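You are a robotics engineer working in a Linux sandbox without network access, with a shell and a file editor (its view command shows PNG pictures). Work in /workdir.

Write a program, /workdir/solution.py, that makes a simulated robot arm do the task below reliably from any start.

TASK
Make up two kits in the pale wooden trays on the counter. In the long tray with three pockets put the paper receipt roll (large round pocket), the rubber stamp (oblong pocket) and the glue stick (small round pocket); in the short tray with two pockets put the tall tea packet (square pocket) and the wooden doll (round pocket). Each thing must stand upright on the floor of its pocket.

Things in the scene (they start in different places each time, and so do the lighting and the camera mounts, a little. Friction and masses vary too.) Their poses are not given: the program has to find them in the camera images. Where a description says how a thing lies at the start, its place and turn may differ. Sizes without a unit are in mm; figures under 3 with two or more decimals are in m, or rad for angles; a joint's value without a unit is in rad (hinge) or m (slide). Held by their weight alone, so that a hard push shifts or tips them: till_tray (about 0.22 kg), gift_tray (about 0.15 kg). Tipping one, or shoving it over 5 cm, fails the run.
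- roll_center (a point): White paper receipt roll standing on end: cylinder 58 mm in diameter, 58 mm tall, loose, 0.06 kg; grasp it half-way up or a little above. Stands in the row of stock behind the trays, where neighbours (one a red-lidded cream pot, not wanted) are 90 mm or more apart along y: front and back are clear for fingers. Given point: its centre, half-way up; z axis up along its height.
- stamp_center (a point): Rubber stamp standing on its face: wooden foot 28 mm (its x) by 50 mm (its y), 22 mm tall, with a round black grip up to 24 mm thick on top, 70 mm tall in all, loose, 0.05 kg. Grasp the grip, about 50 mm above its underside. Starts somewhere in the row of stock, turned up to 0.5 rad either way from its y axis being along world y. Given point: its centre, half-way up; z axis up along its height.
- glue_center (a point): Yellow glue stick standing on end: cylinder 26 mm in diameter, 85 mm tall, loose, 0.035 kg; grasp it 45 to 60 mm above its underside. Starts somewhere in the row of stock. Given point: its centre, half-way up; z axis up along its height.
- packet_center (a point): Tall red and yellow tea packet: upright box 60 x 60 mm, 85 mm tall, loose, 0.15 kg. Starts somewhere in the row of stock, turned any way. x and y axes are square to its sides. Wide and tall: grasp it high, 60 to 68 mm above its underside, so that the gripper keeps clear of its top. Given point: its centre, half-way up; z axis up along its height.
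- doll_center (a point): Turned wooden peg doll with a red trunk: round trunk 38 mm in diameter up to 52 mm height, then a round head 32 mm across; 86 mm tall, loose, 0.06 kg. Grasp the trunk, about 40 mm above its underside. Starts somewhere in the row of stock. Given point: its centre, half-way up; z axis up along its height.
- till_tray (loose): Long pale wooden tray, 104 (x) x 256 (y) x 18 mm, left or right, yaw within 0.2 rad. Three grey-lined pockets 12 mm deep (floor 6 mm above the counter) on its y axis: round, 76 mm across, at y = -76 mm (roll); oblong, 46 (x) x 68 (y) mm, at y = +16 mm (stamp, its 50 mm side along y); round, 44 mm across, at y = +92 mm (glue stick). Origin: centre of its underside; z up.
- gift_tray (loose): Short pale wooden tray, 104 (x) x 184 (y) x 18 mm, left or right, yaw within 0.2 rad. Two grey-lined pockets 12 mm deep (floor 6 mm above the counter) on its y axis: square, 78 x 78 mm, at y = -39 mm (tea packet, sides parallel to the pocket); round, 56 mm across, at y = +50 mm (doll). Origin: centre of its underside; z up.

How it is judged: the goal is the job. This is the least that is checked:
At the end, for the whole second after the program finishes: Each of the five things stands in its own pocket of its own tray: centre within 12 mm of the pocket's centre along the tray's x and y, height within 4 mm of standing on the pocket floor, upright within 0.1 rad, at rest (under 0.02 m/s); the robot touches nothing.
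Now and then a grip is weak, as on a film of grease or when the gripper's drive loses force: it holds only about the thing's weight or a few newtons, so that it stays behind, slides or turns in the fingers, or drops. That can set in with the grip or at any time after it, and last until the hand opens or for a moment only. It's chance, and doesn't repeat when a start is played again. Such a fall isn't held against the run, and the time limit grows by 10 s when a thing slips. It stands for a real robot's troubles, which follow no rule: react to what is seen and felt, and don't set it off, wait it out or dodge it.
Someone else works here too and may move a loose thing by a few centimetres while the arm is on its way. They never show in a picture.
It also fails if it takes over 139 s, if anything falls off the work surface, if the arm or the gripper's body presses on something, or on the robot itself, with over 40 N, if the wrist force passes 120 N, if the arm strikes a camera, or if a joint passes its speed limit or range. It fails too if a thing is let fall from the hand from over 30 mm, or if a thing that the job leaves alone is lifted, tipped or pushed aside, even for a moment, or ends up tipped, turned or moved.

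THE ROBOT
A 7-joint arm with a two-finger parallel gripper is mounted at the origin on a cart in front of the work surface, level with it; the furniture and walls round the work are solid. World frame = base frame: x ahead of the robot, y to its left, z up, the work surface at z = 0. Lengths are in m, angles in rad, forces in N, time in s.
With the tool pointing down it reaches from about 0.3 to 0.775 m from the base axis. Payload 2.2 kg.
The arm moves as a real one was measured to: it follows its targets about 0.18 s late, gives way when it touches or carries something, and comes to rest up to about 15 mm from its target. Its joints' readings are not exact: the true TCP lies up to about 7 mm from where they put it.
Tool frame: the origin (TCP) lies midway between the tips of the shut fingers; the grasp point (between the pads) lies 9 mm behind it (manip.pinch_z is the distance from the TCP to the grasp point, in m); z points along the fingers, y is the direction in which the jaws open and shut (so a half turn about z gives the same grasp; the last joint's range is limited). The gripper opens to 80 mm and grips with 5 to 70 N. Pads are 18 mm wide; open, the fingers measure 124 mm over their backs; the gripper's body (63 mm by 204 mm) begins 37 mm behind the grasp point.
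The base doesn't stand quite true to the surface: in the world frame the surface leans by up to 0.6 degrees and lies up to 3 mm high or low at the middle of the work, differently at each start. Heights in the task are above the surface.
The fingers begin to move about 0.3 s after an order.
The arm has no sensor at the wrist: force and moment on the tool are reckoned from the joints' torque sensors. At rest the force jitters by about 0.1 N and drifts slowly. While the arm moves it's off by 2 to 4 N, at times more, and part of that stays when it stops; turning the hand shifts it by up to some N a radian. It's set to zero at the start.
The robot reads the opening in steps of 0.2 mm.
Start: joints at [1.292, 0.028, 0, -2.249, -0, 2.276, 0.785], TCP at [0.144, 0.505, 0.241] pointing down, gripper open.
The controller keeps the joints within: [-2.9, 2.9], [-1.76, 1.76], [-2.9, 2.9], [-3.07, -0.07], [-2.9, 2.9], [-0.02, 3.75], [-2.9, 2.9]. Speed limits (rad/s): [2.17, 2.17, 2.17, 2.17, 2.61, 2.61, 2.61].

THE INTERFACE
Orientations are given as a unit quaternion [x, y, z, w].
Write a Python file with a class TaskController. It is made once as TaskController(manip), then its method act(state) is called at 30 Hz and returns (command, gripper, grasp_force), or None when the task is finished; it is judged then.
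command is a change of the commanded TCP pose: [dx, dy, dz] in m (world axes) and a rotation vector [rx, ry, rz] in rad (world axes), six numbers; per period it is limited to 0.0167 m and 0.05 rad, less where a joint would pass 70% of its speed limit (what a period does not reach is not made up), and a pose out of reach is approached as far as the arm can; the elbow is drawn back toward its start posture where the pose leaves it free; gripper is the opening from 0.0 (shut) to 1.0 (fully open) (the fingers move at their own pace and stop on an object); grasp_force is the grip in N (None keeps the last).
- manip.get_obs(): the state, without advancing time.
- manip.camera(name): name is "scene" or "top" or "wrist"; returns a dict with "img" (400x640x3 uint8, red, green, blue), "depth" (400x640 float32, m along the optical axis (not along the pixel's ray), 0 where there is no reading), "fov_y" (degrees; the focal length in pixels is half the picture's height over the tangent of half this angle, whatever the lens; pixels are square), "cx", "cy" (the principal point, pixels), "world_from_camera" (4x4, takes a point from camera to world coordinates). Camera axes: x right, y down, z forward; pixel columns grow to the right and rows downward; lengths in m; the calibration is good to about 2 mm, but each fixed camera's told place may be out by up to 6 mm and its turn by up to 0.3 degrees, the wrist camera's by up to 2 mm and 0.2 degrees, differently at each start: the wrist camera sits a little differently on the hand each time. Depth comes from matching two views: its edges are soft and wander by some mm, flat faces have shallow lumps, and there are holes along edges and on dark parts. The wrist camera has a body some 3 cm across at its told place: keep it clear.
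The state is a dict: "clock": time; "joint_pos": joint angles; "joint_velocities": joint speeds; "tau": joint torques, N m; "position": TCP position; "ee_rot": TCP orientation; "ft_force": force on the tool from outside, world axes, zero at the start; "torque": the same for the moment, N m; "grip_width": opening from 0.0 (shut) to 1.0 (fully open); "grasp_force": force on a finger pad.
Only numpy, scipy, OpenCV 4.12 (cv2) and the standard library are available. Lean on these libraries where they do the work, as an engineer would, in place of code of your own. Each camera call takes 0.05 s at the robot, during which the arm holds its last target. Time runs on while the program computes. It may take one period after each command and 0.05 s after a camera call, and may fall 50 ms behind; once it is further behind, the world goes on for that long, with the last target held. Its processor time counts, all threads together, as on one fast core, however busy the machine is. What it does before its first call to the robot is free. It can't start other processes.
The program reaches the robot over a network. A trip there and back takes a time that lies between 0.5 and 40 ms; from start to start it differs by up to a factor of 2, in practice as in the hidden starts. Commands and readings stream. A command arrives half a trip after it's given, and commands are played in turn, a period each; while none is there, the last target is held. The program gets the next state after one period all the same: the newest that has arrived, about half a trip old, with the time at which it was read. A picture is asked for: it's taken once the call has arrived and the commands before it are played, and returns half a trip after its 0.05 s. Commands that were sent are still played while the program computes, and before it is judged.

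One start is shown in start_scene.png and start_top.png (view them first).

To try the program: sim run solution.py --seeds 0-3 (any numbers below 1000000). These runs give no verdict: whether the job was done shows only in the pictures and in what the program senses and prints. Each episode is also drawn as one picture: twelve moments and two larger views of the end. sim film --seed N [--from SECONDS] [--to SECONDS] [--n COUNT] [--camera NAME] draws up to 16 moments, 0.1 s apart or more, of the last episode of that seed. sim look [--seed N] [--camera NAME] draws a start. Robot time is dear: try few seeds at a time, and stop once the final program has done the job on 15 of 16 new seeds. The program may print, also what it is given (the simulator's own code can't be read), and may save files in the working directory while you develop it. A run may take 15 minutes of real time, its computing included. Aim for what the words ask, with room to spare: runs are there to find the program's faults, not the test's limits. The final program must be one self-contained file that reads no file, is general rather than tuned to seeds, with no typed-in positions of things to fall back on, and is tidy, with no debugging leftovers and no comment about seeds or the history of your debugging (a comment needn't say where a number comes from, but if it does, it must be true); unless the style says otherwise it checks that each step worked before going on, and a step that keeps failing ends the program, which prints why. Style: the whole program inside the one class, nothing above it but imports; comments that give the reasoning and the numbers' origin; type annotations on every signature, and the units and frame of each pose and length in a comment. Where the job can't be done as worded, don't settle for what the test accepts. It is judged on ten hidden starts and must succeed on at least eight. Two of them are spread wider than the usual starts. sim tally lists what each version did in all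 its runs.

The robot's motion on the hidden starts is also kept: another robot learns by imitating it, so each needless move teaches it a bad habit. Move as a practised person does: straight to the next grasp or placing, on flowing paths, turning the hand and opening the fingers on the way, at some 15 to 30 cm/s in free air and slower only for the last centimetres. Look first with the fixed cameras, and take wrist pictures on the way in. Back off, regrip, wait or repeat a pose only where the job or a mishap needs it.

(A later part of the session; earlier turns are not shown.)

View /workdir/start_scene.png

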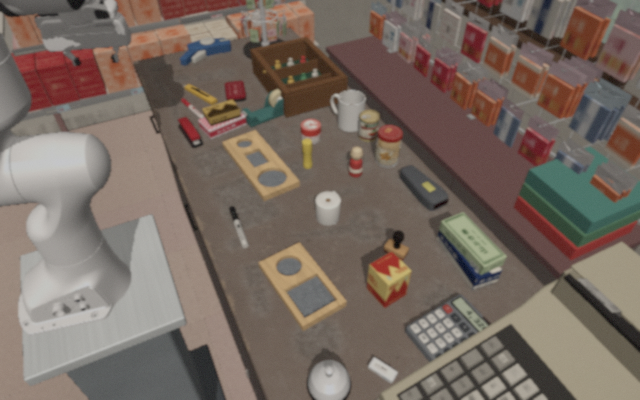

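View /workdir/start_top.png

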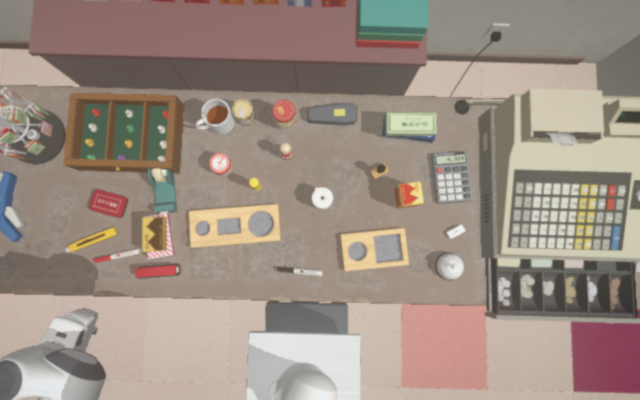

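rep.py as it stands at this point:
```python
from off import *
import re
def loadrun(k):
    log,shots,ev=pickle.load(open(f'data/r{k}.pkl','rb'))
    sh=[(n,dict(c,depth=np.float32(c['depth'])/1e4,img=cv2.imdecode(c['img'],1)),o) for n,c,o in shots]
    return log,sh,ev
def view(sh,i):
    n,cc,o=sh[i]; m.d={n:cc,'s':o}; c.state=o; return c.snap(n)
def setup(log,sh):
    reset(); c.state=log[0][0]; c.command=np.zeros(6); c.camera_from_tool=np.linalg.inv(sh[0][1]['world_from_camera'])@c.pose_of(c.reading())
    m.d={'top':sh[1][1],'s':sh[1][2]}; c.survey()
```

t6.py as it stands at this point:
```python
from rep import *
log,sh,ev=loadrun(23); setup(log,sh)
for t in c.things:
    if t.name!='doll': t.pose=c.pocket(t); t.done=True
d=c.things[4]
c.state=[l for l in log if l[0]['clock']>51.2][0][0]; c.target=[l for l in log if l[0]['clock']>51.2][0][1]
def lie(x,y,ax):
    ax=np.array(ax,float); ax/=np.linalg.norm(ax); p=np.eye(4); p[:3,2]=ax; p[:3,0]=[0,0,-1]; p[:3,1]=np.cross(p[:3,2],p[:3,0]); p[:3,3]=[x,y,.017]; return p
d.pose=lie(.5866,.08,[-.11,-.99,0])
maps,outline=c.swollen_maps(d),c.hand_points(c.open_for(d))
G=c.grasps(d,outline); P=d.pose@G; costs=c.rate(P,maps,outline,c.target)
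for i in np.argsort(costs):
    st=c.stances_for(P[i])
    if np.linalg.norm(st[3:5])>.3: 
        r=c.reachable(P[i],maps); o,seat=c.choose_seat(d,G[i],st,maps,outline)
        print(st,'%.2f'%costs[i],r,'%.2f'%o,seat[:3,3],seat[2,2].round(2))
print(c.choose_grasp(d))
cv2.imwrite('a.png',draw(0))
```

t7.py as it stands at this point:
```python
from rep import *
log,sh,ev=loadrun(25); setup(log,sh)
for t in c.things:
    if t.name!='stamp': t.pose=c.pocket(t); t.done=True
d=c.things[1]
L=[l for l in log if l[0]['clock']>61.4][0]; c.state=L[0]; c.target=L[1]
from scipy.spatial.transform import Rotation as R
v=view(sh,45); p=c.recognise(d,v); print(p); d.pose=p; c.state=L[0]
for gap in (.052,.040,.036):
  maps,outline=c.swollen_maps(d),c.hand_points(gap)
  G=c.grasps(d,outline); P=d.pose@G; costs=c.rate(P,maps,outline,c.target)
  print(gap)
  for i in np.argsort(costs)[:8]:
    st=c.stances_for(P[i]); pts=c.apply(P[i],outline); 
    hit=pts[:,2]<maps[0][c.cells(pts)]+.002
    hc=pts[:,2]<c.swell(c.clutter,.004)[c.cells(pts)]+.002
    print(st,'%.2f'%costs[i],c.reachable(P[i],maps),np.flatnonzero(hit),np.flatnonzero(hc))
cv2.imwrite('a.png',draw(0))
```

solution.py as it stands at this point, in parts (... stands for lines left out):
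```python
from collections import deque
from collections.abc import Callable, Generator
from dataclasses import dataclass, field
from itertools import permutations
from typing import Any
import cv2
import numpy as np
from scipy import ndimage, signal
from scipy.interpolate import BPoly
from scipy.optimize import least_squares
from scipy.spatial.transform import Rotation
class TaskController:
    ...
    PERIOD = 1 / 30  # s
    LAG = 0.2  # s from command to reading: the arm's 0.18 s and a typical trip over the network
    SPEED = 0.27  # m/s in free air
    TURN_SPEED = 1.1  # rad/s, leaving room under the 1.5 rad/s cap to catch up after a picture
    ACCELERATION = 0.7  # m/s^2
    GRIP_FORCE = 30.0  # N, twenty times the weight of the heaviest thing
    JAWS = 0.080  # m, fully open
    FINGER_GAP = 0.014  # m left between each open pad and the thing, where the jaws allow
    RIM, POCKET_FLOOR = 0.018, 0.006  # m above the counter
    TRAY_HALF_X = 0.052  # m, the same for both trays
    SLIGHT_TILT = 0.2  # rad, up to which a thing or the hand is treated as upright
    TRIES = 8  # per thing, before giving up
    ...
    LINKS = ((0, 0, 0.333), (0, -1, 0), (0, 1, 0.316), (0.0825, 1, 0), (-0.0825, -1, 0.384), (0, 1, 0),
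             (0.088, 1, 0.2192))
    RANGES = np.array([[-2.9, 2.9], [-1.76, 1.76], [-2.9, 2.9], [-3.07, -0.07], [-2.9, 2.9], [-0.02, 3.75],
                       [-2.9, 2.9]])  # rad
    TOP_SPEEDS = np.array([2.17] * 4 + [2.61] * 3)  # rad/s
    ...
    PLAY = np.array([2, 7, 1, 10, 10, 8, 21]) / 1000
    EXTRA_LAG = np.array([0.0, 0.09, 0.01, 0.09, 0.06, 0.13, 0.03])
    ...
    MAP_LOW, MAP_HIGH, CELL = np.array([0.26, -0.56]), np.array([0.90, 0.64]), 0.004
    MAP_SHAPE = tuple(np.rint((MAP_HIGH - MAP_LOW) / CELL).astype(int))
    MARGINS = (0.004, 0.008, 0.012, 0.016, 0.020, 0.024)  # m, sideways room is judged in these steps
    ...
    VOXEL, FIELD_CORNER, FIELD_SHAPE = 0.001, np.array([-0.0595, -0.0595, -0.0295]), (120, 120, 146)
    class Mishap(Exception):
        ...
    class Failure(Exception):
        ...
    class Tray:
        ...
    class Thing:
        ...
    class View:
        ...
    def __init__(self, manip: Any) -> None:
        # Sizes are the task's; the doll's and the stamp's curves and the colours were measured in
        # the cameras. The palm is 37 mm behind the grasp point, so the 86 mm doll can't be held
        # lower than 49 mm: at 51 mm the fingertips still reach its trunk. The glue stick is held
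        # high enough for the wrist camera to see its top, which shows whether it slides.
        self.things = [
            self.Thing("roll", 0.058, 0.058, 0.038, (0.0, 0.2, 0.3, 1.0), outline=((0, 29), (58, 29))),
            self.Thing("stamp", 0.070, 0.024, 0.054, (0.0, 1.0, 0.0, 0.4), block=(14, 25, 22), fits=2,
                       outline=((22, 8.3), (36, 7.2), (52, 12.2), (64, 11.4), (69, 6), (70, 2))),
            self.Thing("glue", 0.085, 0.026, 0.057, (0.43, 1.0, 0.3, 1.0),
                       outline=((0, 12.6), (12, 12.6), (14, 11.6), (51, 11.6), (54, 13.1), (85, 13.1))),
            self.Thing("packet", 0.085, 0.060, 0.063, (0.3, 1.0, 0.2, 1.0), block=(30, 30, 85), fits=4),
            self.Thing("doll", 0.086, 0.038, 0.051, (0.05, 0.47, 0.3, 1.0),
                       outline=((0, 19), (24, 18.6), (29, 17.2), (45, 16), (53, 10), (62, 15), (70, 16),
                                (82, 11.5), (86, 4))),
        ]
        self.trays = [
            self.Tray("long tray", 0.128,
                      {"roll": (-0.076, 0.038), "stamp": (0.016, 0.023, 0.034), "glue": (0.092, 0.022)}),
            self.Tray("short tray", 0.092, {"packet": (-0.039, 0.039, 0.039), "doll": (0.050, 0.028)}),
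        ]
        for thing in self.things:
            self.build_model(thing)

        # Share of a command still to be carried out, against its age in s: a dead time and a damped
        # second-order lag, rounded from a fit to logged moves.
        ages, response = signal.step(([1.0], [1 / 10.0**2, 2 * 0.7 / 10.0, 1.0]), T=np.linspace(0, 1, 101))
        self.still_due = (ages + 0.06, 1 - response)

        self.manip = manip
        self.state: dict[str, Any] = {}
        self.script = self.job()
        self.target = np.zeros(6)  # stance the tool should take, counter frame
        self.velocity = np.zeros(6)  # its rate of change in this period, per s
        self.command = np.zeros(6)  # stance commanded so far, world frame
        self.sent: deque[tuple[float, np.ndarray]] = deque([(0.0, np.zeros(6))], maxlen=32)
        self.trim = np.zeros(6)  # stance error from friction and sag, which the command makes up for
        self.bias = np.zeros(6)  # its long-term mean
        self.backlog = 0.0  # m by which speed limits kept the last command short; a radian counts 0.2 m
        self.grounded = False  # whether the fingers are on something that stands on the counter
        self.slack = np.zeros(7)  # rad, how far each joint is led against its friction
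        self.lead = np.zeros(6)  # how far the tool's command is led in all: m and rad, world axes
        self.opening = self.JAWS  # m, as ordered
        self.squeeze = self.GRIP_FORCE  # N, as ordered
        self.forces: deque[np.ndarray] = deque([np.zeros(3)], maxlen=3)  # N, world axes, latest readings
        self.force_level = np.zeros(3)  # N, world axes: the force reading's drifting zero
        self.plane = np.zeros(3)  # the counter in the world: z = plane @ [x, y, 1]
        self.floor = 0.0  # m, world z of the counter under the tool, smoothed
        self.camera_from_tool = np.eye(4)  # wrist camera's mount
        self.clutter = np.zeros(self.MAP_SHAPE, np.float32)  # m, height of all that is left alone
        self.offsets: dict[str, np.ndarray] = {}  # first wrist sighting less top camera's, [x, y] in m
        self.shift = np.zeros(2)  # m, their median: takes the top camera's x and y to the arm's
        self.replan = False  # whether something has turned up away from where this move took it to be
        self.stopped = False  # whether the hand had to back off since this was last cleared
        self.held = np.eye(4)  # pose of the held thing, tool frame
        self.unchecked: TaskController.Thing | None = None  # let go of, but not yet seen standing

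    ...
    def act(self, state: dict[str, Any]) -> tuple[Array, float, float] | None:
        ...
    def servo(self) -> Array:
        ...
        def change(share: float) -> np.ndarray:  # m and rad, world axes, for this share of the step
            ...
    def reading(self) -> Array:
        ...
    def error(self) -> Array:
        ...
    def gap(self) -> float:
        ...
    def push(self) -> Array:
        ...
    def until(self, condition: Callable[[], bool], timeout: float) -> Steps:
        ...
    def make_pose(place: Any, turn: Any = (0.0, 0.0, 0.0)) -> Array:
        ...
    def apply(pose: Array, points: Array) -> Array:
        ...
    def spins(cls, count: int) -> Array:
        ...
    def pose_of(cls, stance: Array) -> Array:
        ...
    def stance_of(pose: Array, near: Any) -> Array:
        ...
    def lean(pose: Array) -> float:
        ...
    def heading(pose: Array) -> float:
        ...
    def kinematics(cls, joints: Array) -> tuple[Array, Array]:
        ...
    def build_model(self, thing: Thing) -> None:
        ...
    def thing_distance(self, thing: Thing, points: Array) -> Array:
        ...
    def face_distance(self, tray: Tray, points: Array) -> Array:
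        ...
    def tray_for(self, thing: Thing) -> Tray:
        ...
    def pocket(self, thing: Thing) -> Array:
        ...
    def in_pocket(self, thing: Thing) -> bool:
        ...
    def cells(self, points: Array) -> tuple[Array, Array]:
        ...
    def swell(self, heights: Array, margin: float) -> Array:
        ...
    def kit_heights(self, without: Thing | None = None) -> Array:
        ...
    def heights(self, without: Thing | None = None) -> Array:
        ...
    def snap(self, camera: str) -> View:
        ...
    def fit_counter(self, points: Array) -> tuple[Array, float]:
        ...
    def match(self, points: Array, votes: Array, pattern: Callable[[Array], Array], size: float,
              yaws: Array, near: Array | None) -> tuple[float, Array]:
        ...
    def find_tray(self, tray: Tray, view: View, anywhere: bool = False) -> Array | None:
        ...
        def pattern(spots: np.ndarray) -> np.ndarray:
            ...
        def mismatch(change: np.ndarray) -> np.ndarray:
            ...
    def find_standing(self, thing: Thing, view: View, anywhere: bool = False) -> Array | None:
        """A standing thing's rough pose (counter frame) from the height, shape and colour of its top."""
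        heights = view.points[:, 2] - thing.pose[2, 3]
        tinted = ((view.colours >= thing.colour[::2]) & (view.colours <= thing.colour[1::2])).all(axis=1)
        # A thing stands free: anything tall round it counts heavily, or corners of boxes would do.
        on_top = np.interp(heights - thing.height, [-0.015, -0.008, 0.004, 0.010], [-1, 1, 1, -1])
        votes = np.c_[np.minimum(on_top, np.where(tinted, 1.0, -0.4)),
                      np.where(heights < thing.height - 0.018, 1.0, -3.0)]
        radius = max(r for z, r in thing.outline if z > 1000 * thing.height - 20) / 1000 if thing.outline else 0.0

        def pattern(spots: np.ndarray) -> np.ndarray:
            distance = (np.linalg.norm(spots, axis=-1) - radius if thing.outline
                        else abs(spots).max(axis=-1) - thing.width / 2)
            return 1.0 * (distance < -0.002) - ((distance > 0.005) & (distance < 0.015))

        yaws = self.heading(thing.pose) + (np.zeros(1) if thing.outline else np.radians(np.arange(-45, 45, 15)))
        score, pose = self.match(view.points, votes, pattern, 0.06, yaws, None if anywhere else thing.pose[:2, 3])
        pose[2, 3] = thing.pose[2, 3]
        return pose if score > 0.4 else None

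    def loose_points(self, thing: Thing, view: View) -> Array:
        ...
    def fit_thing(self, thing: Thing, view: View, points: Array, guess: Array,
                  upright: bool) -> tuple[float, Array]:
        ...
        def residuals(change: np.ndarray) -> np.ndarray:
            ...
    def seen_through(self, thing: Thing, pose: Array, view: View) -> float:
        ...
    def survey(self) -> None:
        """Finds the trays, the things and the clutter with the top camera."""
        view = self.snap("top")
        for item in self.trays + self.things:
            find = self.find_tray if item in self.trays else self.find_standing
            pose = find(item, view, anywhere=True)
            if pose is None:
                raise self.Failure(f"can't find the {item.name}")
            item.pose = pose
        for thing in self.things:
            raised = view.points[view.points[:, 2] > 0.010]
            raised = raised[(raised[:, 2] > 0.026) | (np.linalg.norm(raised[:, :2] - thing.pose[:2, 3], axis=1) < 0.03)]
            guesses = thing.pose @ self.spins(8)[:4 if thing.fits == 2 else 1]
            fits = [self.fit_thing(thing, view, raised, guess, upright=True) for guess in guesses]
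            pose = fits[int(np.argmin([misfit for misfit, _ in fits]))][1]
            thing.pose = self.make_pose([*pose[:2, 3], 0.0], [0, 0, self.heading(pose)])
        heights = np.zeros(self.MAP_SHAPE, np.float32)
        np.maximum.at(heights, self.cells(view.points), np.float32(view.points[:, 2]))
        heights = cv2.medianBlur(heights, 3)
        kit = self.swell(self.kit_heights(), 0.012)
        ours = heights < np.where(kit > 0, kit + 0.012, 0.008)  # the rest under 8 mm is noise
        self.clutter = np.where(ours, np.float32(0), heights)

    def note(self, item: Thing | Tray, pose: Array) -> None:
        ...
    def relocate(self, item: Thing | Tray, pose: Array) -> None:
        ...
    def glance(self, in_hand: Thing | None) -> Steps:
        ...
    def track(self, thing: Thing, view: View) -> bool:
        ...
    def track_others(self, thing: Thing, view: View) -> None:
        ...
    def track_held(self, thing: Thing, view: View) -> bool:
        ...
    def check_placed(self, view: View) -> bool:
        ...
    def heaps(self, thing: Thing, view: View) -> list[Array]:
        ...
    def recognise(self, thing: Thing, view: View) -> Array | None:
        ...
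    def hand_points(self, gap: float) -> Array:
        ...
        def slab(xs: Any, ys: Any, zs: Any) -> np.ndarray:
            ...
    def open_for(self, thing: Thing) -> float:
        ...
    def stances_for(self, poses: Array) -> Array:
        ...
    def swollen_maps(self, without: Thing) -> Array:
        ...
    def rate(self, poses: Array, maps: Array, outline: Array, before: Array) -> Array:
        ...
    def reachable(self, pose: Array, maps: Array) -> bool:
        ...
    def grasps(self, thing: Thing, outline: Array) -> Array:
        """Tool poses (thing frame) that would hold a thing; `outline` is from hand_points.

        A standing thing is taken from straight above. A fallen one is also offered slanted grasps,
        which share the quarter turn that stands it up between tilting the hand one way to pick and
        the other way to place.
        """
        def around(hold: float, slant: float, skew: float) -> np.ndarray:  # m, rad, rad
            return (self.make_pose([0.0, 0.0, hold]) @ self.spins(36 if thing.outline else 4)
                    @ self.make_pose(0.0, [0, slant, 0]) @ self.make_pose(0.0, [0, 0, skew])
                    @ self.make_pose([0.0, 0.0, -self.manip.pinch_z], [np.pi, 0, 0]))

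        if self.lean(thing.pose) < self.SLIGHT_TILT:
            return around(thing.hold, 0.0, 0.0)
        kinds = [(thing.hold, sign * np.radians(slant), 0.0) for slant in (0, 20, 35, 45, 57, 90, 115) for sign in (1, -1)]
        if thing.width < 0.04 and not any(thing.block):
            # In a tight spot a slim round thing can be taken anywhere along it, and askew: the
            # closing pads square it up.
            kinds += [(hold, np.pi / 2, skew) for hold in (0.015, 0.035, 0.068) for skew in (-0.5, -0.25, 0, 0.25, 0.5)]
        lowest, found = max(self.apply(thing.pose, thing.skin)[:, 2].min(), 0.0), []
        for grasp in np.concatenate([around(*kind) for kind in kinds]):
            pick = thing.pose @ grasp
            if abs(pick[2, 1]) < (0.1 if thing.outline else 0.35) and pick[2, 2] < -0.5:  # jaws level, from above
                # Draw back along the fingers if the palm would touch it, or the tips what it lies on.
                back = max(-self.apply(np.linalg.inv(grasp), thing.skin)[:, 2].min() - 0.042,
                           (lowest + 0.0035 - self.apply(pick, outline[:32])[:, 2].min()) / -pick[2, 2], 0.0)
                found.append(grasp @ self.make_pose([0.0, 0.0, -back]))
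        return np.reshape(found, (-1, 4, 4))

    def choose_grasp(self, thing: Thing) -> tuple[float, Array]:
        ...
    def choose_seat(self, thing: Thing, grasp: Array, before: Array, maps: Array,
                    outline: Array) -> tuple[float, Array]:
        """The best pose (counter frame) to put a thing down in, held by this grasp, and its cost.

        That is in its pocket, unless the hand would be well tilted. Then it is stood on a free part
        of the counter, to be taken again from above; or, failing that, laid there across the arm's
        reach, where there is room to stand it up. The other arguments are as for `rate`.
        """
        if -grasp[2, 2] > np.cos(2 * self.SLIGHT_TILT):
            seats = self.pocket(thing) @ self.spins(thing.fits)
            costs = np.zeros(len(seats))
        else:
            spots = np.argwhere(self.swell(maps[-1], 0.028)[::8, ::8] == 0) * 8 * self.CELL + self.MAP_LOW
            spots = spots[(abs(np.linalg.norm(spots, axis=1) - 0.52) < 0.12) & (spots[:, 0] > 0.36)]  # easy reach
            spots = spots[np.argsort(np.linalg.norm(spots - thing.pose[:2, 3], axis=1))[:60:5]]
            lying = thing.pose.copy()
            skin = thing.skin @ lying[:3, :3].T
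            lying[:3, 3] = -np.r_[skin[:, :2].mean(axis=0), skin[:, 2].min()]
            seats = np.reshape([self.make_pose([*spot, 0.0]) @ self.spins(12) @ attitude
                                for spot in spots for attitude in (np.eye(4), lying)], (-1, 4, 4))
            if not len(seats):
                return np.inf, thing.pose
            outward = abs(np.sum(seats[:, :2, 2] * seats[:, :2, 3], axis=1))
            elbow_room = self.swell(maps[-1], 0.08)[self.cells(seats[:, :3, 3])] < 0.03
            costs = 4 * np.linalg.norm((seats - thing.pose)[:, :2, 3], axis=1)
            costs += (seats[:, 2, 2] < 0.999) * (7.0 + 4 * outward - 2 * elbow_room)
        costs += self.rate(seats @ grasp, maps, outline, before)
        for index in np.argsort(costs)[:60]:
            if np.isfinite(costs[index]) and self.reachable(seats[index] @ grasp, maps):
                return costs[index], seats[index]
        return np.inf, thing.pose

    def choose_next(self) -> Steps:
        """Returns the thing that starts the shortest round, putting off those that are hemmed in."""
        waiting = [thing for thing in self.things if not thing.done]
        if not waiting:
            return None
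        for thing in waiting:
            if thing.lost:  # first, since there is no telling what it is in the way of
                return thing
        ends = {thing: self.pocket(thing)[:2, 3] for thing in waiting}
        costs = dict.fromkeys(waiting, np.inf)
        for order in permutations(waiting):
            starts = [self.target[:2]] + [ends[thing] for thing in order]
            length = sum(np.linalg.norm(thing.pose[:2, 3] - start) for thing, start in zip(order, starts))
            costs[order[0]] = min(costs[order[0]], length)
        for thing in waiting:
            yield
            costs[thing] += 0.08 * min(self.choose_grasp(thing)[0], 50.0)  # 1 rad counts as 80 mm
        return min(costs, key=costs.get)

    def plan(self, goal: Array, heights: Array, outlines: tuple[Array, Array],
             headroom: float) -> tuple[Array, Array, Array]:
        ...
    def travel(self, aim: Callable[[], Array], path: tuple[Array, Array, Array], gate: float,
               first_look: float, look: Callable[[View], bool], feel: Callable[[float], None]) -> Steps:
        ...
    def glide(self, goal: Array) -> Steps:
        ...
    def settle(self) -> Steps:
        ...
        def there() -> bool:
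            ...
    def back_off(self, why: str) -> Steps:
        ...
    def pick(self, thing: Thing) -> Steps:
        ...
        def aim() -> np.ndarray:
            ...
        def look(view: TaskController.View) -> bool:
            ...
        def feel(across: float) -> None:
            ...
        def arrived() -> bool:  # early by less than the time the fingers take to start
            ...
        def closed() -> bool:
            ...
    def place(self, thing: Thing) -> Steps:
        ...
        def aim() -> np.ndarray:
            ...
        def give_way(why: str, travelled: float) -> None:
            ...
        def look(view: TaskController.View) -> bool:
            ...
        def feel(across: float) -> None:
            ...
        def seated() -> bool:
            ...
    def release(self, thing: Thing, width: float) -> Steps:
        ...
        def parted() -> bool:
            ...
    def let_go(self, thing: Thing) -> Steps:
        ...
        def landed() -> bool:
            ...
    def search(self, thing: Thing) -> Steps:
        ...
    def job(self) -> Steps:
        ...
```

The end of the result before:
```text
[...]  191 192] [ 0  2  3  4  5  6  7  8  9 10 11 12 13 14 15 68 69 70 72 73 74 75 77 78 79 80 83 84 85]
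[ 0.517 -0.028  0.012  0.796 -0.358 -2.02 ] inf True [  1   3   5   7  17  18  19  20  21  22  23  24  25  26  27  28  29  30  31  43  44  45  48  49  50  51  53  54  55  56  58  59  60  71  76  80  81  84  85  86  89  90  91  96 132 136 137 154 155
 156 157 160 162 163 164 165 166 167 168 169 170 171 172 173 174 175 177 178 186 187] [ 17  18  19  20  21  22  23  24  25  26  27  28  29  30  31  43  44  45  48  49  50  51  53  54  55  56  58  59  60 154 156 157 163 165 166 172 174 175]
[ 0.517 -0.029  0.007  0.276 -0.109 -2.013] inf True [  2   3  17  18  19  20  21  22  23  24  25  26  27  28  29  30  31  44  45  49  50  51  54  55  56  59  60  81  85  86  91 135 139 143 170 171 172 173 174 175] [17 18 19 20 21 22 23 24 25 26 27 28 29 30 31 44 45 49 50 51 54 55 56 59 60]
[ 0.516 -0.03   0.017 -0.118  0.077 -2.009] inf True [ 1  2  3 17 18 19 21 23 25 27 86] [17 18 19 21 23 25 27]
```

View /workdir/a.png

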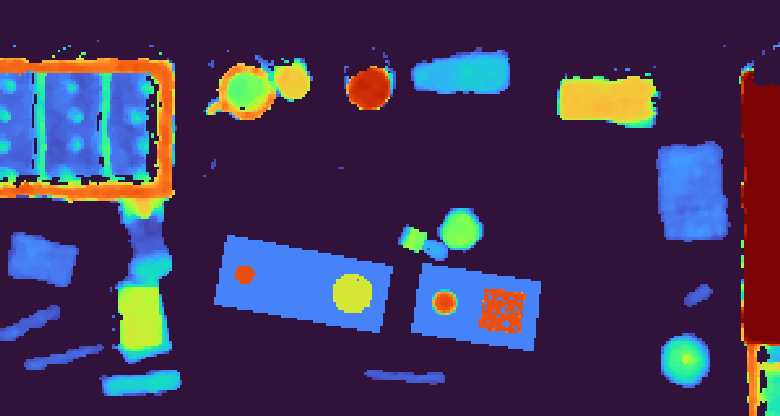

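```bash
cd /workdir && cp solution.py v2.py && python3 - <<'E'
s=open('solution.py').read()
old=s[s.index("            outward = abs(np.sum(seats[:, :2, 2] * seats[:, :2, 3], axis=1))"):s.index("    def choose_next(self)")]
new='''            costs = 4 * np.linalg.norm((seats - thing.pose)[:, :2, 3], axis=1)
        tools = seats @ grasp
        costs += self.rate(tools, maps, outline, before)
        # Laying it down is of use only where the hand can come back for it, tilted toward its top.
        laid, sequels = seats[:, 2, 2] < 0.99, tools.copy()
        if laid.any():
            axes = seats[laid, :2, 2]
            yaws = np.arctan2(-axes[:, 1], -axes[:, 0])
            sequels[laid] = self.pose_of(np.c_[seats[laid, :2, 3] + thing.hold * axes, np.full(len(axes), 0.012),
                                               np.pi / 4 * np.sin(yaws), -np.pi / 4 * np.cos(yaws), yaws])
            outward = abs(np.sum(axes * seats[laid, :2, 3], axis=1))
            costs[laid] += 4.0 + 4 * outward + self.rate(sequels[laid], maps, outline, before)
        for index in np.argsort(costs)[:60]:
            if np.isfinite(costs[index]) and all(self.reachable(each[index], maps) for each in (tools, sequels)):
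                return costs[index], seats[index]
        return np.inf, thing.pose

'''
s=s.replace(old,new)
s=s.replace("[:60:5]]","[:100:6]]")
old=s[s.index("        lowest, found = max("):s.index("        for grasp in np.concatenate([around(*kind)")]
s=s.replace(old,'''        elif thing.fits == 2 and abs(thing.pose[2, 0]) < 0.1:
            # And the stamp by its foot, when that lies with its 28 mm side level.
            kinds += [(0.011, np.radians(slant), 0.0) for slant in (90, 110)]
'''+old)
open('solution.py','w').write(s)
E
python3 t6.py; sed -i 's/(.052,.040,.036)/(.052,)/' t7.py; echo "print(c.choose_grasp(d))" >> t7.py; python3 t7.py | cut -c1-150
```

```text
init 1.4643068313598633
[ 0.581  0.028  0.013 -0.434  0.048  1.46 ] 0.40 True 8.08 [0.584 0.116 0.019] 0.0
[ 0.581  0.028  0.013 -0.434  0.048 -1.681] 4.22 True 11.30 [0.626 0.015 0.018] 0.0
[ 0.581  0.034  0.01   0.572 -0.064  1.46 ] 20.68 True 2.25 [0.612 0.048 0.   ] 1.0
[ 0.582  0.035  0.011  0.781 -0.087  1.46 ] 24.26 True 1.51 [0.612 0.048 0.   ] 1.0
[ 0.581  0.034  0.01   0.572 -0.064 -1.681] 24.51 True 4.76 [0.58 0.08 0.  ] 1.0
[ 0.582  0.036  0.012  0.954 -0.106  1.46 ] 26.86 True 0.88 [0.58 0.08 0.  ] 1.0
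[ 0.582  0.036  0.012  0.954 -0.106 -1.681] inf True 1.57 [0.58 0.08 0.  ] 1.0
[ 0.582  0.035  0.011  0.781 -0.087 -1.681] inf True 2.13 [0.612 0.048 0.   ] 1.0
(np.float64(7.717740615738531), array([[-0.   ,  0.   ,  1.   ,  0.009],
       [ 0.   ,  1.   ,  0.   , -0.   ],
       [-1.   ,  0.   , -0.   ,  0.035],
       [ 0.   ,  0.   ,  0.   ,  1.   ]]))
init 1.329127550125122
[[ 0.905 -0.107 -0.412  0.538]
 [-0.426 -0.272 -0.863  0.016]
 [-0.02   0.956 -0.292  0.03 ]
 [ 0.     0.     0.     1.   ]]
0.052
[ 0.533  0.006  0.018 -0.039  0.04   1.132] 19.31 True [35 36 41] []
[ 0.534  0.009  0.018  0.276 -0.109  1.128] 19.48 True [67 72 77] [67 72 77]
[ 0.516 -0.03   0.017 -0.118  0.077  1.133] 30.34 True [ 0  1  2  3  4  6  7  8 10 16 17 18 19 42] [ 0  1  2  3  4  6  7  8 10]
[ 0.517 -0.029  0.007  0.276 -0.109  1.128] 52.48 True [  0   1   2   3   4   5   6   7   8   9  10  11  12  13  14  15  16  17  18  37  42  43  47  6
[ 0.517 -0.029  0.012  0.796 -0.358  1.122] 71.83 True [  0   1   2   3   4   5   6   7   8   9  10  11  12  13  14  15  16  18  20  22  30  32  37  3
 114 182 183 191 192] [ 0  1  2  3  4  5  6  7  8  9 10 11 12 13 14 15 68 69 70 72 73 74 75 77 78 79 80 83 84 85]
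[ 0.517 -0.029  0.012  0.796 -0.358 -2.02 ] inf True [  1   3   5   7  15  16  17  18  19  20  21  22  23  24  25  26  27  28  29  30  31  43  44  45 
 141 154 155 156 157 160 162 163 164 165 166 167 168 169 170 171 172 173 174 175 177 178 186 187] [ 16  17  18  19  20  21  22  23  24  25  26  27  28
[ 0.517 -0.029  0.007  0.276 -0.109 -2.013] inf True [  0   1   3  16  17  18  19  20  21  22  23  24  25  26  27  28  29  30  31  44  45  49  50  51 
[ 0.516 -0.03   0.017 -0.118  0.077 -2.009] inf True [ 0  1  2  3 16 17 18 19 21 22 23 25 27 86] [16 17 18 19 21 22 23 25 27]
(np.float64(25.777204778626825), array([[-0.   ,  1.   , -0.   , -0.   ],
       [-0.342, -0.   , -0.94 , -0.008],
       [-0.94 , -0.   ,  0.342,  0.014],
       [ 0.   ,  0.   ,  0.   ,  1.   ]]))
```

```bash
cd /workdir && cat > t8.py <<'E'
from rep import *
for k in range(int(sys.argv[1]),int(sys.argv[2])):
    try: log,sh,ev=loadrun(k)
    except Exception as e: continue
    sc.clear(); setup(log,sh); print(k,[float(x) for x in sc],[np.round(t.pose[:2,3],2).tolist() for t in c.trays])
for k in range(8):
    m.d=pickle.load(open(f'data/p{k}.pkl','rb')); reset(); c.state=m.d['s']; c.survey(); v=c.snap('scene'); sc.clear(); out=[]
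    for it in c.trays+c.things:
        p=(c.find_tray if it in c.trays else c.find_standing)(it,v,True)
        out.append(None if p is None else round(float(np.linalg.norm((p-it.pose)[:2,3]))*1e3))
    print(k,out,[float(x) for x in sc])
E
python3 t8.py 1 26
```

```text
init 1.488053321838379
1 [0.88, 0.83, 0.85, 0.54, 0.83, 0.88, 0.63] [[0.42, -0.11], [0.48, 0.21]]
2 [0.8, 0.82, 0.91, 0.62, 0.69, 0.94, 0.7] [[0.44, 0.07], [0.39, -0.21]]
3 [0.85, 0.81, 0.93, 0.62, 0.85, 0.87, 0.69] [[0.42, 0.03], [0.42, -0.24]]
4 [0.82, 0.79, 0.89, 0.64, 0.9, 0.84, 0.68] [[0.48, 0.13], [0.44, -0.22]]
5 [0.82, 0.78, 0.92, 0.54, 0.78, 0.81, 0.71] [[0.44, 0.06], [0.44, -0.25]]
6 [0.83, 0.78, 0.9, 0.62, 0.87, 0.87, 0.72] [[0.41, -0.11], [0.37, 0.21]]
7 [0.86, 0.83, 0.94, 0.68, 0.8, 0.79, 0.66] [[0.45, -0.15], [0.36, 0.23]]
8 [0.82, 0.8, 0.9, 0.71, 0.67, 0.85, 0.8] [[0.43, -0.13], [0.48, 0.15]]
9 [0.82, 0.78, 0.92, 0.54, 0.78, 0.81, 0.71] [[0.44, 0.06], [0.44, -0.25]]
10 [0.83, 0.78, 0.9, 0.62, 0.87, 0.87, 0.72] [[0.41, -0.11], [0.37, 0.21]]
11 [0.86, 0.83, 0.94, 0.68, 0.8, 0.79, 0.66] [[0.45, -0.15], [0.36, 0.23]]
12 [0.82, 0.8, 0.9, 0.71, 0.67, 0.85, 0.8] [[0.43, -0.13], [0.48, 0.15]]
13 [0.86, 0.83, 0.94, 0.68, 0.8, 0.79, 0.66] [[0.45, -0.15], [0.36, 0.23]]
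14 [0.79, 0.8, 0.92, 0.54, 0.81, 0.82, 0.67] [[0.49, -0.12], [0.41, 0.23]]
15 [0.85, 0.88, 0.92, 0.62, 0.74, 0.9, 0.77] [[0.39, -0.21], [0.42, 0.23]]
16 [0.85, 0.8, 0.89, 0.53, 0.82, 0.87, 0.75] [[0.43, -0.09], [0.47, 0.23]]
17 [0.83, 0.78, 0.86, 0.52, 0.81, 0.81, 0.7] [[0.41, -0.18], [0.43, 0.25]]
18 [0.83, 0.78, 0.86, 0.52, 0.81, 0.81, 0.7] [[0.41, -0.18], [0.43, 0.25]]
19 [0.86, 0.78, 0.91, 0.53, 0.84, 0.87, 0.72] [[0.47, -0.14], [0.46, 0.24]]
20 [0.83, 0.81, 0.89, 0.58, 0.85, 0.85, 0.76] [[0.53, 0.17], [0.41, -0.19]]
21 [0.82, 0.8, 0.86, 0.52, 0.82, 0.81, 0.67] [[0.45, 0.09], [0.41, -0.25]]
22 [0.83, 0.81, 0.89, 0.58, 0.85, 0.85, 0.76] [[0.53, 0.17], [0.41, -0.19]]
23 [0.86, 0.78, 0.91, 0.53, 0.84, 0.87, 0.72] [[0.47, -0.14], [0.46, 0.24]]
24 [0.87, 0.77, 0.94, 0.67, 0.89, 0.89, 0.6] [[0.41, -0.16], [0.41, 0.23]]
25 [0.81, 0.83, 0.9, 0.6, 0.69, 0.82, 0.58] [[0.46, 0.17], [0.43, -0.09]]
0 [7, 9, 10, None, 7, 6, 7] [0.84, 0.8, 0.63, 0.35, 0.65, 0.69, 0.67]
1 [12, 13, 7, None, 8, 9, 9] [0.85, 0.8, 0.72, 0.35, 0.6, 0.73, 0.42]
2 [5, 3, 9, None, 11, 8, 9] [0.81, 0.83, 0.75, 0.38, 0.6, 0.61, 0.59]
3 [10, 8, 12, 13, 13, 11, 11] [0.83, 0.87, 0.71, 0.47, 0.64, 0.74, 0.53]
4 [7, 4, 5, 3, 5, 3, 2] [0.81, 0.89, 0.57, 0.62, 0.5, 0.76, 0.66]
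5 [6, 3, 5, None, 3, 2, 4] [0.81, 0.85, 0.73, 0.37, 0.62, 0.69, 0.71]
6 [3, 4, 8, None, 6, 7, 7] [0.86, 0.78, 0.77, 0.31, 0.52, 0.76, 0.63]
7 [6, 5, 4, None, 3, 4, 9] [0.84, 0.77, 0.55, 0.39, 0.77, 0.74, 0.49]
```

```bash
cd /workdir && cat > t9.py <<'E'
from rep import *
import copy
for k in [1,2,3,4,5,6,7,8,14,15,16,17,19,20,21,24,25]:
    log,sh,ev=loadrun(k); reset(); c.state=log[0][0]; m.d={'top':sh[1][1],'s':sh[1][2]}; v=c.snap('top'); out=[]
    for t in c.things:
        sc.clear(); p=c.find_standing(t,v,True)
        v2=copy.copy(v); keep=np.linalg.norm(v.points[:,:2]-p[:2,3],axis=1)>.03; v2.points=v.points[keep]; v2.colours=v.colours[keep]
        p2=c.find_standing(t,v2,True); 
        r=np.linalg.norm(v.points[:,:2]-p[:2,3],axis=1)<(.008 if t.width<.05 else .025)
        out.append('%s %.2f/%.2f s%.2f v%.2f n%d'%(t.name,*sc,*np.median(v.colours[r],axis=0),r.sum()))
    print(k,' | '.join(out))
E
python3 t9.py
```

```text
init 1.4646351337432861
1 roll 0.85/0.47 s0.08 v0.96 n238 | stamp 0.54/0.27 s0.29 v0.20 n15 | glue 0.83/0.43 s0.64 v0.96 n24 | packet 0.88/0.50 s0.67 v0.87 n252 | doll 0.63/0.27 s0.26 v0.90 n20
2 roll 0.91/0.56 s0.04 v0.99 n231 | stamp 0.62/0.27 s0.28 v0.23 n20 | glue 0.69/0.46 s0.59 v0.97 n19 | packet 0.94/0.49 s0.67 v0.87 n245 | doll 0.70/0.27 s0.22 v0.94 n22
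3 roll 0.93/0.50 s0.05 v0.99 n235 | stamp 0.62/0.27 s0.25 v0.21 n21 | glue 0.85/0.42 s0.61 v0.97 n22 | packet 0.87/0.44 s0.70 v0.87 n241 | doll 0.69/0.28 s0.23 v0.93 n27
4 roll 0.89/0.56 s0.04 v0.95 n229 | stamp 0.64/0.27 s0.27 v0.23 n21 | glue 0.90/0.39 s0.56 v0.93 n24 | packet 0.84/0.43 s0.68 v0.91 n244 | doll 0.68/0.32 s0.15 v0.92 n24
5 roll 0.92/0.64 s0.05 v0.95 n223 | stamp 0.54/0.27 s0.40 v0.24 n22 | glue 0.78/0.46 s0.57 v0.91 n25 | packet 0.81/0.43 s0.64 v0.89 n231 | doll 0.71/0.29 s0.17 v0.91 n21
6 roll 0.90/0.66 s0.03 v0.92 n239 | stamp 0.62/0.27 s0.37 v0.22 n28 | glue 0.87/0.39 s0.57 v0.90 n24 | packet 0.87/0.45 s0.71 v0.87 n251 | doll 0.72/0.30 s0.19 v0.90 n26
7 roll 0.94/0.67 s0.02 v0.87 n228 | stamp 0.68/0.27 s0.25 v0.30 n23 | glue 0.80/0.39 s0.53 v0.85 n24 | packet 0.79/0.39 s0.64 v0.84 n232 | doll 0.66/0.27 s0.15 v0.87 n21
8 roll 0.90/0.68 s0.06 v0.97 n218 | stamp 0.71/0.27 s0.33 v0.23 n23 | glue 0.67/0.40 s0.57 v0.93 n20 | packet 0.85/0.41 s0.68 v0.91 n238 | doll 0.80/0.32 s0.18 v0.93 n25
14 roll 0.92/0.46 s0.08 v0.99 n226 | stamp 0.54/0.26 s0.30 v0.29 n17 | glue 0.81/0.45 s0.60 v0.99 n23 | packet 0.82/0.41 s0.70 v0.87 n232 | doll 0.67/0.28 s0.24 v0.93 n21
15 roll 0.92/0.49 s0.05 v0.98 n234 | stamp 0.62/0.27 s0.31 v0.21 n22 | glue 0.74/0.42 s0.63 v0.97 n22 | packet 0.90/0.43 s0.69 v0.85 n239 | doll 0.77/0.28 s0.22 v0.94 n24
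16 roll 0.89/0.73 s0.03 v0.91 n228 | stamp 0.53/0.27 s0.35 v0.22 n18 | glue 0.82/0.44 s0.57 v0.89 n24 | packet 0.87/0.47 s0.65 v0.87 n232 | doll 0.75/0.34 s0.20 v0.89 n22
17 roll 0.86/0.52 s0.02 v0.95 n212 | stamp 0.52/0.26 s0.35 v0.24 n18 | glue 0.81/0.39 s0.56 v0.95 n20 | packet 0.81/0.43 s0.70 v0.89 n234 | doll 0.70/0.35 s0.18 v0.93 n25
19 roll 0.91/0.53 s0.05 v0.98 n232 | stamp 0.53/0.29 s0.30 v0.33 n16 | glue 0.84/0.38 s0.58 v0.96 n23 | packet 0.87/0.47 s0.64 v0.87 n250 | doll 0.72/0.33 s0.21 v0.92 n22
20 roll 0.89/0.51 s0.07 v1.00 n227 | stamp 0.58/0.27 s0.31 v0.22 n25 | glue 0.85/0.44 s0.62 v0.98 n22 | packet 0.85/0.45 s0.71 v0.86 n251 | doll 0.76/0.28 s0.23 v0.96 n24
21 roll 0.86/0.66 s0.02 v0.91 n236 | stamp 0.52/0.27 s0.25 v0.31 n14 | glue 0.82/0.32 s0.52 v0.90 n22 | packet 0.81/0.45 s0.55 v0.89 n251 | doll 0.67/0.27 s0.15 v0.90 n22
24 roll 0.94/0.57 s0.06 v0.93 n250 | stamp 0.67/0.27 s0.36 v0.31 n24 | glue 0.89/0.41 s0.59 v0.92 n25 | packet 0.89/0.48 s0.62 v0.87 n252 | doll 0.60/0.28 s0.27 v0.91 n25
25 roll 0.90/0.64 s0.03 v0.95 n227 | stamp 0.60/0.27 s0.34 v0.24 n19 | glue 0.69/0.35 s0.57 v0.93 n16 | packet 0.82/0.41 s0.69 v0.90 n234 | doll 0.58/0.29 s0.16 v0.92 n23
```

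```bash
cd /workdir && sed -i 's/(0.0, 1.0, 0.0, 0.4), block/(0.0, 1.0, 0.0, 0.55), block/' solution.py && sed -i 's/axis=1)>.03; v2/axis=1)>(.045 if t.width>.05 else .03); v2/' t9.py && python3 t9.py | cut -d'|' -f1,2,4
```

```text
init 1.3851704597473145
1 roll 0.85/0.43 s0.08 v0.96 n238 | stamp 0.54/0.27 s0.29 v0.20 n15 | packet 0.88/0.31 s0.67 v0.87 n252 
2 roll 0.91/0.56 s0.04 v0.99 n231 | stamp 0.62/0.27 s0.28 v0.23 n20 | packet 0.94/0.31 s0.67 v0.87 n245 
3 roll 0.93/0.50 s0.05 v0.99 n235 | stamp 0.67/0.27 s0.25 v0.21 n21 | packet 0.87/0.35 s0.70 v0.87 n241 
4 roll 0.89/0.56 s0.04 v0.95 n229 | stamp 0.66/0.27 s0.27 v0.23 n21 | packet 0.84/0.30 s0.68 v0.91 n244 
5 roll 0.92/0.64 s0.05 v0.95 n223 | stamp 0.56/0.27 s0.40 v0.24 n22 | packet 0.81/0.30 s0.64 v0.89 n231 
6 roll 0.90/0.66 s0.03 v0.92 n239 | stamp 0.63/0.27 s0.37 v0.22 n28 | packet 0.87/0.31 s0.71 v0.87 n251 
7 roll 0.94/0.67 s0.02 v0.87 n228 | stamp 0.69/0.27 s0.25 v0.30 n23 | packet 0.79/0.32 s0.64 v0.84 n232 
8 roll 0.90/0.68 s0.06 v0.97 n218 | stamp 0.71/0.27 s0.33 v0.23 n23 | packet 0.85/0.30 s0.68 v0.91 n238 
14 roll 0.92/0.46 s0.08 v0.99 n226 | stamp 0.54/0.26 s0.30 v0.29 n17 | packet 0.82/0.30 s0.70 v0.87 n232 
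15 roll 0.92/0.49 s0.05 v0.98 n234 | stamp 0.63/0.27 s0.31 v0.21 n22 | packet 0.90/0.30 s0.69 v0.85 n239 
16 roll 0.89/0.73 s0.03 v0.91 n228 | stamp 0.53/0.27 s0.35 v0.22 n18 | packet 0.87/0.29 s0.65 v0.87 n232 
17 roll 0.86/0.52 s0.02 v0.95 n212 | stamp 0.52/0.26 s0.35 v0.24 n18 | packet 0.81/0.34 s0.70 v0.89 n234 
19 roll 0.91/0.53 s0.05 v0.98 n232 | stamp 0.57/0.29 s0.30 v0.33 n16 | packet 0.87/0.30 s0.64 v0.87 n250 
20 roll 0.89/0.51 s0.07 v1.00 n227 | stamp 0.58/0.27 s0.31 v0.22 n25 | packet 0.85/0.29 s0.71 v0.86 n251 
21 roll 0.86/0.66 s0.02 v0.91 n236 | stamp 0.58/0.27 s0.25 v0.31 n14 | packet 0.81/0.31 s0.55 v0.89 n251 
24 roll 0.94/0.57 s0.06 v0.93 n250 | stamp 0.71/0.27 s0.36 v0.31 n24 | packet 0.89/0.31 s0.62 v0.87 n252 
25 roll 0.90/0.64 s0.03 v0.95 n227 | stamp 0.62/0.27 s0.34 v0.24 n19 | packet 0.82/0.30 s0.69 v0.90 n234
```

```bash
cd /workdir && cat > t10.py <<'E'
from rep import *
import copy
ims=[]
for k in [1,5,6,7,8,16,21,25]:
    log,sh,ev=loadrun(k); reset(); c.state=log[0][0]; m.d={'top':sh[1][1],'s':sh[1][2]}; v=c.snap('top'); t=c.things[0]
    sc.clear(); p=c.find_standing(t,v,True)
    v2=copy.copy(v); keep=np.linalg.norm(v.points[:,:2]-p[:2,3],axis=1)>.045; v2.points=v.points[keep]; v2.colours=v.colours[keep]
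    p2=c.find_standing(t,v2,True); row=[]
    for q in (p,p2):
        r=np.linalg.norm(v.points[:,:2]-q[:2,3],axis=1)<.024
        print(k,q[:2,3],'h',np.percentile(v.points[r,2],[10,50,90]),'s',np.percentile(v.colours[r,0],[10,50,90]),'v',np.percentile(v.colours[r,1],[10,50,90]),sc)
        u=v.projection@[*q[:2,3],.055,1]; x,y=(u[:2]/u[2]).astype(int); row.append(cv2.resize(sh[1][1]['img'][y-20:y+20,x-20:x+20,::-1],None,fx=4,fy=4))
    ims.append(np.vstack(row))
cv2.imwrite('a.png',np.hstack(ims))
E
python3 t10.py
```

View /workdir/a.png

```text
init 1.3802497386932373
1 [ 0.612 -0.096] h [0.053 0.056 0.058] s [0.075 0.082 0.11 ] v [0.921 0.965 0.973] [0.85, 0.43]
1 [ 0.6  -0.28] h [0.046 0.048 0.051] s [0.086 0.202 0.337] v [0.915 0.973 1.   ] [0.85, 0.43]
5 [ 0.576 -0.1  ] h [0.053 0.056 0.058] s [0.024 0.055 0.075] v [0.868 0.945 0.953] [0.92, 0.64]
5 [0.62  0.156] h [0.047 0.05  0.051] s [0.024 0.071 0.238] v [0.849 0.91  0.937] [0.92, 0.64]
6 [0.552 0.26 ] h [0.054 0.057 0.059] s [0.008 0.031 0.043] v [0.867 0.922 0.933] [0.9, 0.66]
6 [0.676 0.156] h [0.048 0.05  0.052] s [0.02  0.102 0.256] v [0.851 0.91  0.937] [0.9, 0.66]
7 [ 0.568 -0.216] h [0.055 0.057 0.058] s [0.008 0.024 0.043] v [0.816 0.867 0.878] [0.94, 0.67]
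7 [0.612 0.24 ] h [0.048 0.05  0.052] s [0.024 0.082 0.204] v [0.82  0.855 0.875] [0.94, 0.67]
8 [ 0.62  -0.252] h [0.055 0.058 0.06 ] s [0.024 0.063 0.082] v [0.886 0.973 0.984] [0.9, 0.68]
8 [0.648 0.292] h [0.048 0.051 0.053] s [0.02  0.086 0.269] v [0.855 0.922 0.953] [0.9, 0.68]
16 [0.576 0.208] h [0.054 0.057 0.059] s [0.011 0.031 0.047] v [0.839 0.91  0.922] [0.89, 0.73]
16 [ 0.58  -0.076] h [0.05  0.051 0.054] s [0.024 0.102 0.22 ] v [0.859 0.898 0.918] [0.89, 0.73]
21 [ 0.592 -0.284] h [0.053 0.056 0.058] s [0.008 0.027 0.043] v [0.869 0.906 0.918] [0.86, 0.66]
21 [0.628 0.312] h [0.048 0.051 0.052] s [0.014 0.094 0.216] v [0.851 0.894 0.918] [0.86, 0.66]
25 [0.596 0.112] h [0.051 0.056 0.059] s [0.008 0.031 0.055] v [0.882 0.949 0.957] [0.9, 0.64]
25 [ 0.548 -0.068] h [0.047 0.05  0.052] s [0.017 0.086 0.207] v [0.884 0.925 0.953] [0.9, 0.64]
```

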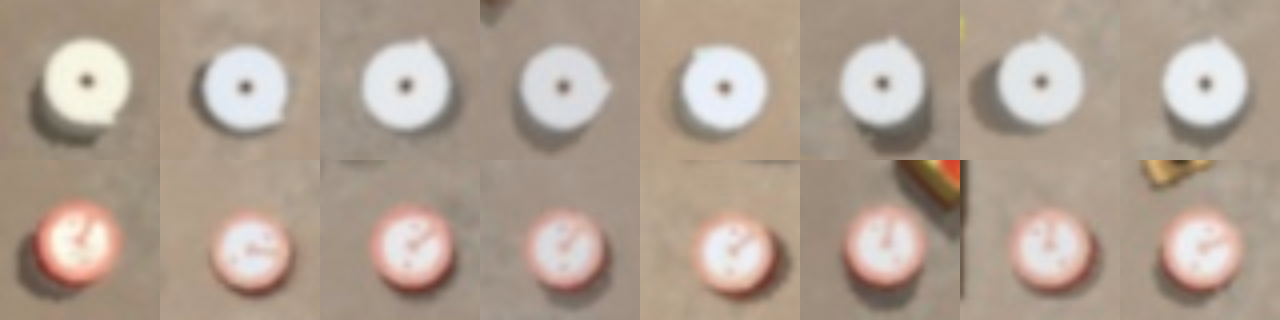

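```bash
cd /workdir && python3 - <<'E'
s=open('solution.py').read()
s=s.replace('''        # A thing stands free: anything tall round it counts heavily, or corners of boxes would do.
        on_top = np.interp(heights - thing.height, [-0.015, -0.008, 0.004, 0.010], [-1, 1, 1, -1])
''','''        # Small tops read up to 8 mm low. Wide ones read truer, which is needed: the cream pot looks
        # much like the roll and is only some 6 mm lower.
        low = 0.004 if thing.width > 0.05 else 0.008
        on_top = np.interp(heights - thing.height, [-low - 0.007, -low, 0.004, 0.010], [-1, 1, 1, -1])
        # A thing stands free: anything tall round it counts heavily, or corners of boxes would do.
''')
s=s.replace("return pose if score > 0.4 else None","return pose if score > (0.33 if anywhere else 0.4) else None")
s=s.replace('''            pose = find(item, view, anywhere=True)
            if pose is None:
                raise self.Failure(f"can't find the {item.name}")
            item.pose = pose
''','''            for camera in (None, "top", "scene"):  # further pictures only if the first won't do
                if (pose := find(item, self.snap(camera) if camera else view, anywhere=True)) is not None:
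                    item.pose = pose
                    break
            else:
                raise self.Failure(f"can't find the {item.name}")
''')
s=s.replace("(0.0, 0.2, 0.3, 1.0), outline=((0, 29)","(0.0, 0.18, 0.3, 1.0), outline=((0, 29)")
open('solution.py','w').write(s)
E
python3 t9.py | cut -d'|' -f1,4
```

```text
init 1.3626694679260254
1 roll 0.79/0.24 s0.08 v0.96 n238 | packet 0.84/0.30 s0.67 v0.87 n252 
2 roll 0.85/0.26 s0.04 v0.99 n231 | packet 0.92/0.31 s0.67 v0.87 n245 
3 roll 0.87/0.24 s0.05 v0.99 n235 | packet 0.87/0.31 s0.70 v0.87 n249 
4 roll 0.83/0.24 s0.04 v0.95 n229 | packet 0.82/0.30 s0.68 v0.91 n244 
5 roll 0.86/0.28 s0.05 v0.95 n229 | packet 0.76/0.30 s0.64 v0.89 n231 
6 roll 0.82/0.36 s0.03 v0.92 n239 | packet 0.85/0.30 s0.71 v0.87 n251 
7 roll 0.89/0.32 s0.02 v0.87 n228 | packet 0.75/0.30 s0.64 v0.84 n232 
8 roll 0.86/0.41 s0.06 v0.97 n226 | packet 0.84/0.30 s0.68 v0.91 n238 
14 roll 0.90/0.24 s0.08 v0.99 n226 | packet 0.79/0.30 s0.70 v0.87 n232 
15 roll 0.88/0.24 s0.05 v0.98 n234 | packet 0.88/0.30 s0.69 v0.85 n239 
16 roll 0.83/0.48 s0.03 v0.91 n228 | packet 0.85/0.29 s0.65 v0.87 n232 
17 roll 0.77/0.24 s0.02 v0.95 n212 | packet 0.78/0.32 s0.70 v0.89 n234 
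19 roll 0.84/0.25 s0.04 v0.98 n241 | packet 0.83/0.30 s0.64 v0.87 n250 
20 roll 0.83/0.26 s0.07 v1.00 n227 | packet 0.81/0.29 s0.71 v0.86 n251 
21 roll 0.79/0.35 s0.02 v0.91 n236 | packet 0.79/0.30 s0.55 v0.89 n251 
24 roll 0.90/0.33 s0.06 v0.93 n250 | packet 0.87/0.30 s0.62 v0.87 n252 
25 roll 0.84/0.29 s0.03 v0.95 n227 | packet 0.80/0.30 s0.69 v0.90 n234
```

```bash
cd /workdir && (python3 -m pyflakes solution.py 2>&1 | head); awk 'length>120{print FILENAME": "FNR": "length}' solution.py; python3 - <<'E'
import ast
t=ast.parse(open('/workdir/solution.py').read())
for n in ast.walk(t):
    if isinstance(n,ast.Lambda): print('lambda',n.lineno)
    if isinstance(n,ast.FunctionDef):
        if n.returns is None: print('ret',n.name)
        for a in n.args.args:
            if a.annotation is None and a.arg not in('self','cls'): print('arg',n.name,a.arg)
        st={x.id for x in ast.walk(n) if isinstance(x,ast.Name) and isinstance(x.ctx,ast.Store)}|{a.arg for a in n.args.args}
        ld={x.id for x in ast.walk(n) if isinstance(x,ast.Name) and isinstance(x.ctx,ast.Load)}
        if st-ld-{'_','self','cls'}: print('unused',n.name,st-ld)
        if not ast.get_docstring(n): print('nodoc',n.name,n.lineno)
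src=open('/workdir/solution.py').read()
import re
for a in set(re.findall(r'self\.(\w+)',src))|set(re.findall(r'^    ([A-Z_]+)\b',src,re.M))|set(re.findall(r'def (\w+)',src)):
    if len(re.findall(r'\b'+a+r'\b',src))<2: print('once',a)
print([type(x).__name__ for x in t.body])
E
grep -n -i -E "seed|debug|earlier|used to|now " solution.py
```

```text
solution.py: 706: 124
solution.py: 752: 124
solution.py: 768: 128
solution.py: 788: 123
nodoc __init__ 109
nodoc tray_for 337
nodoc change 208
nodoc pattern 469
nodoc mismatch 473
nodoc pattern 507
nodoc residuals 533
nodoc slab 714
nodoc around 781
nodoc there 1003
nodoc aim 1020
nodoc look 1023
nodoc feel 1031
nodoc arrived 1035
nodoc closed 1039
nodoc aim 1081
nodoc give_way 1084
nodoc look 1092
unused feel {'across'}
nodoc feel 1104
nodoc seated 1110
nodoc parted 1138
nodoc landed 1146
lambda 79
lambda 91
once act
once __init__
['ImportFrom', 'ImportFrom', 'ImportFrom', 'ImportFrom', 'ImportFrom', 'Import', 'Import', 'ImportFrom', 'ImportFrom', 'ImportFrom', 'ImportFrom', 'ClassDef']
183:        now = self.state["clock"]
192:        due = np.interp(now - times, *self.still_due, right=0.0) @ steps
933:        `aim` gives the goal stance (counter frame) as now known. `look` takes in each picture and
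986:            self.target, self.velocity = now + correction, (soon - now) / 0.1 * pace
1032:            if across > 0.1:  # by now the fingers are clear of the last thing
```

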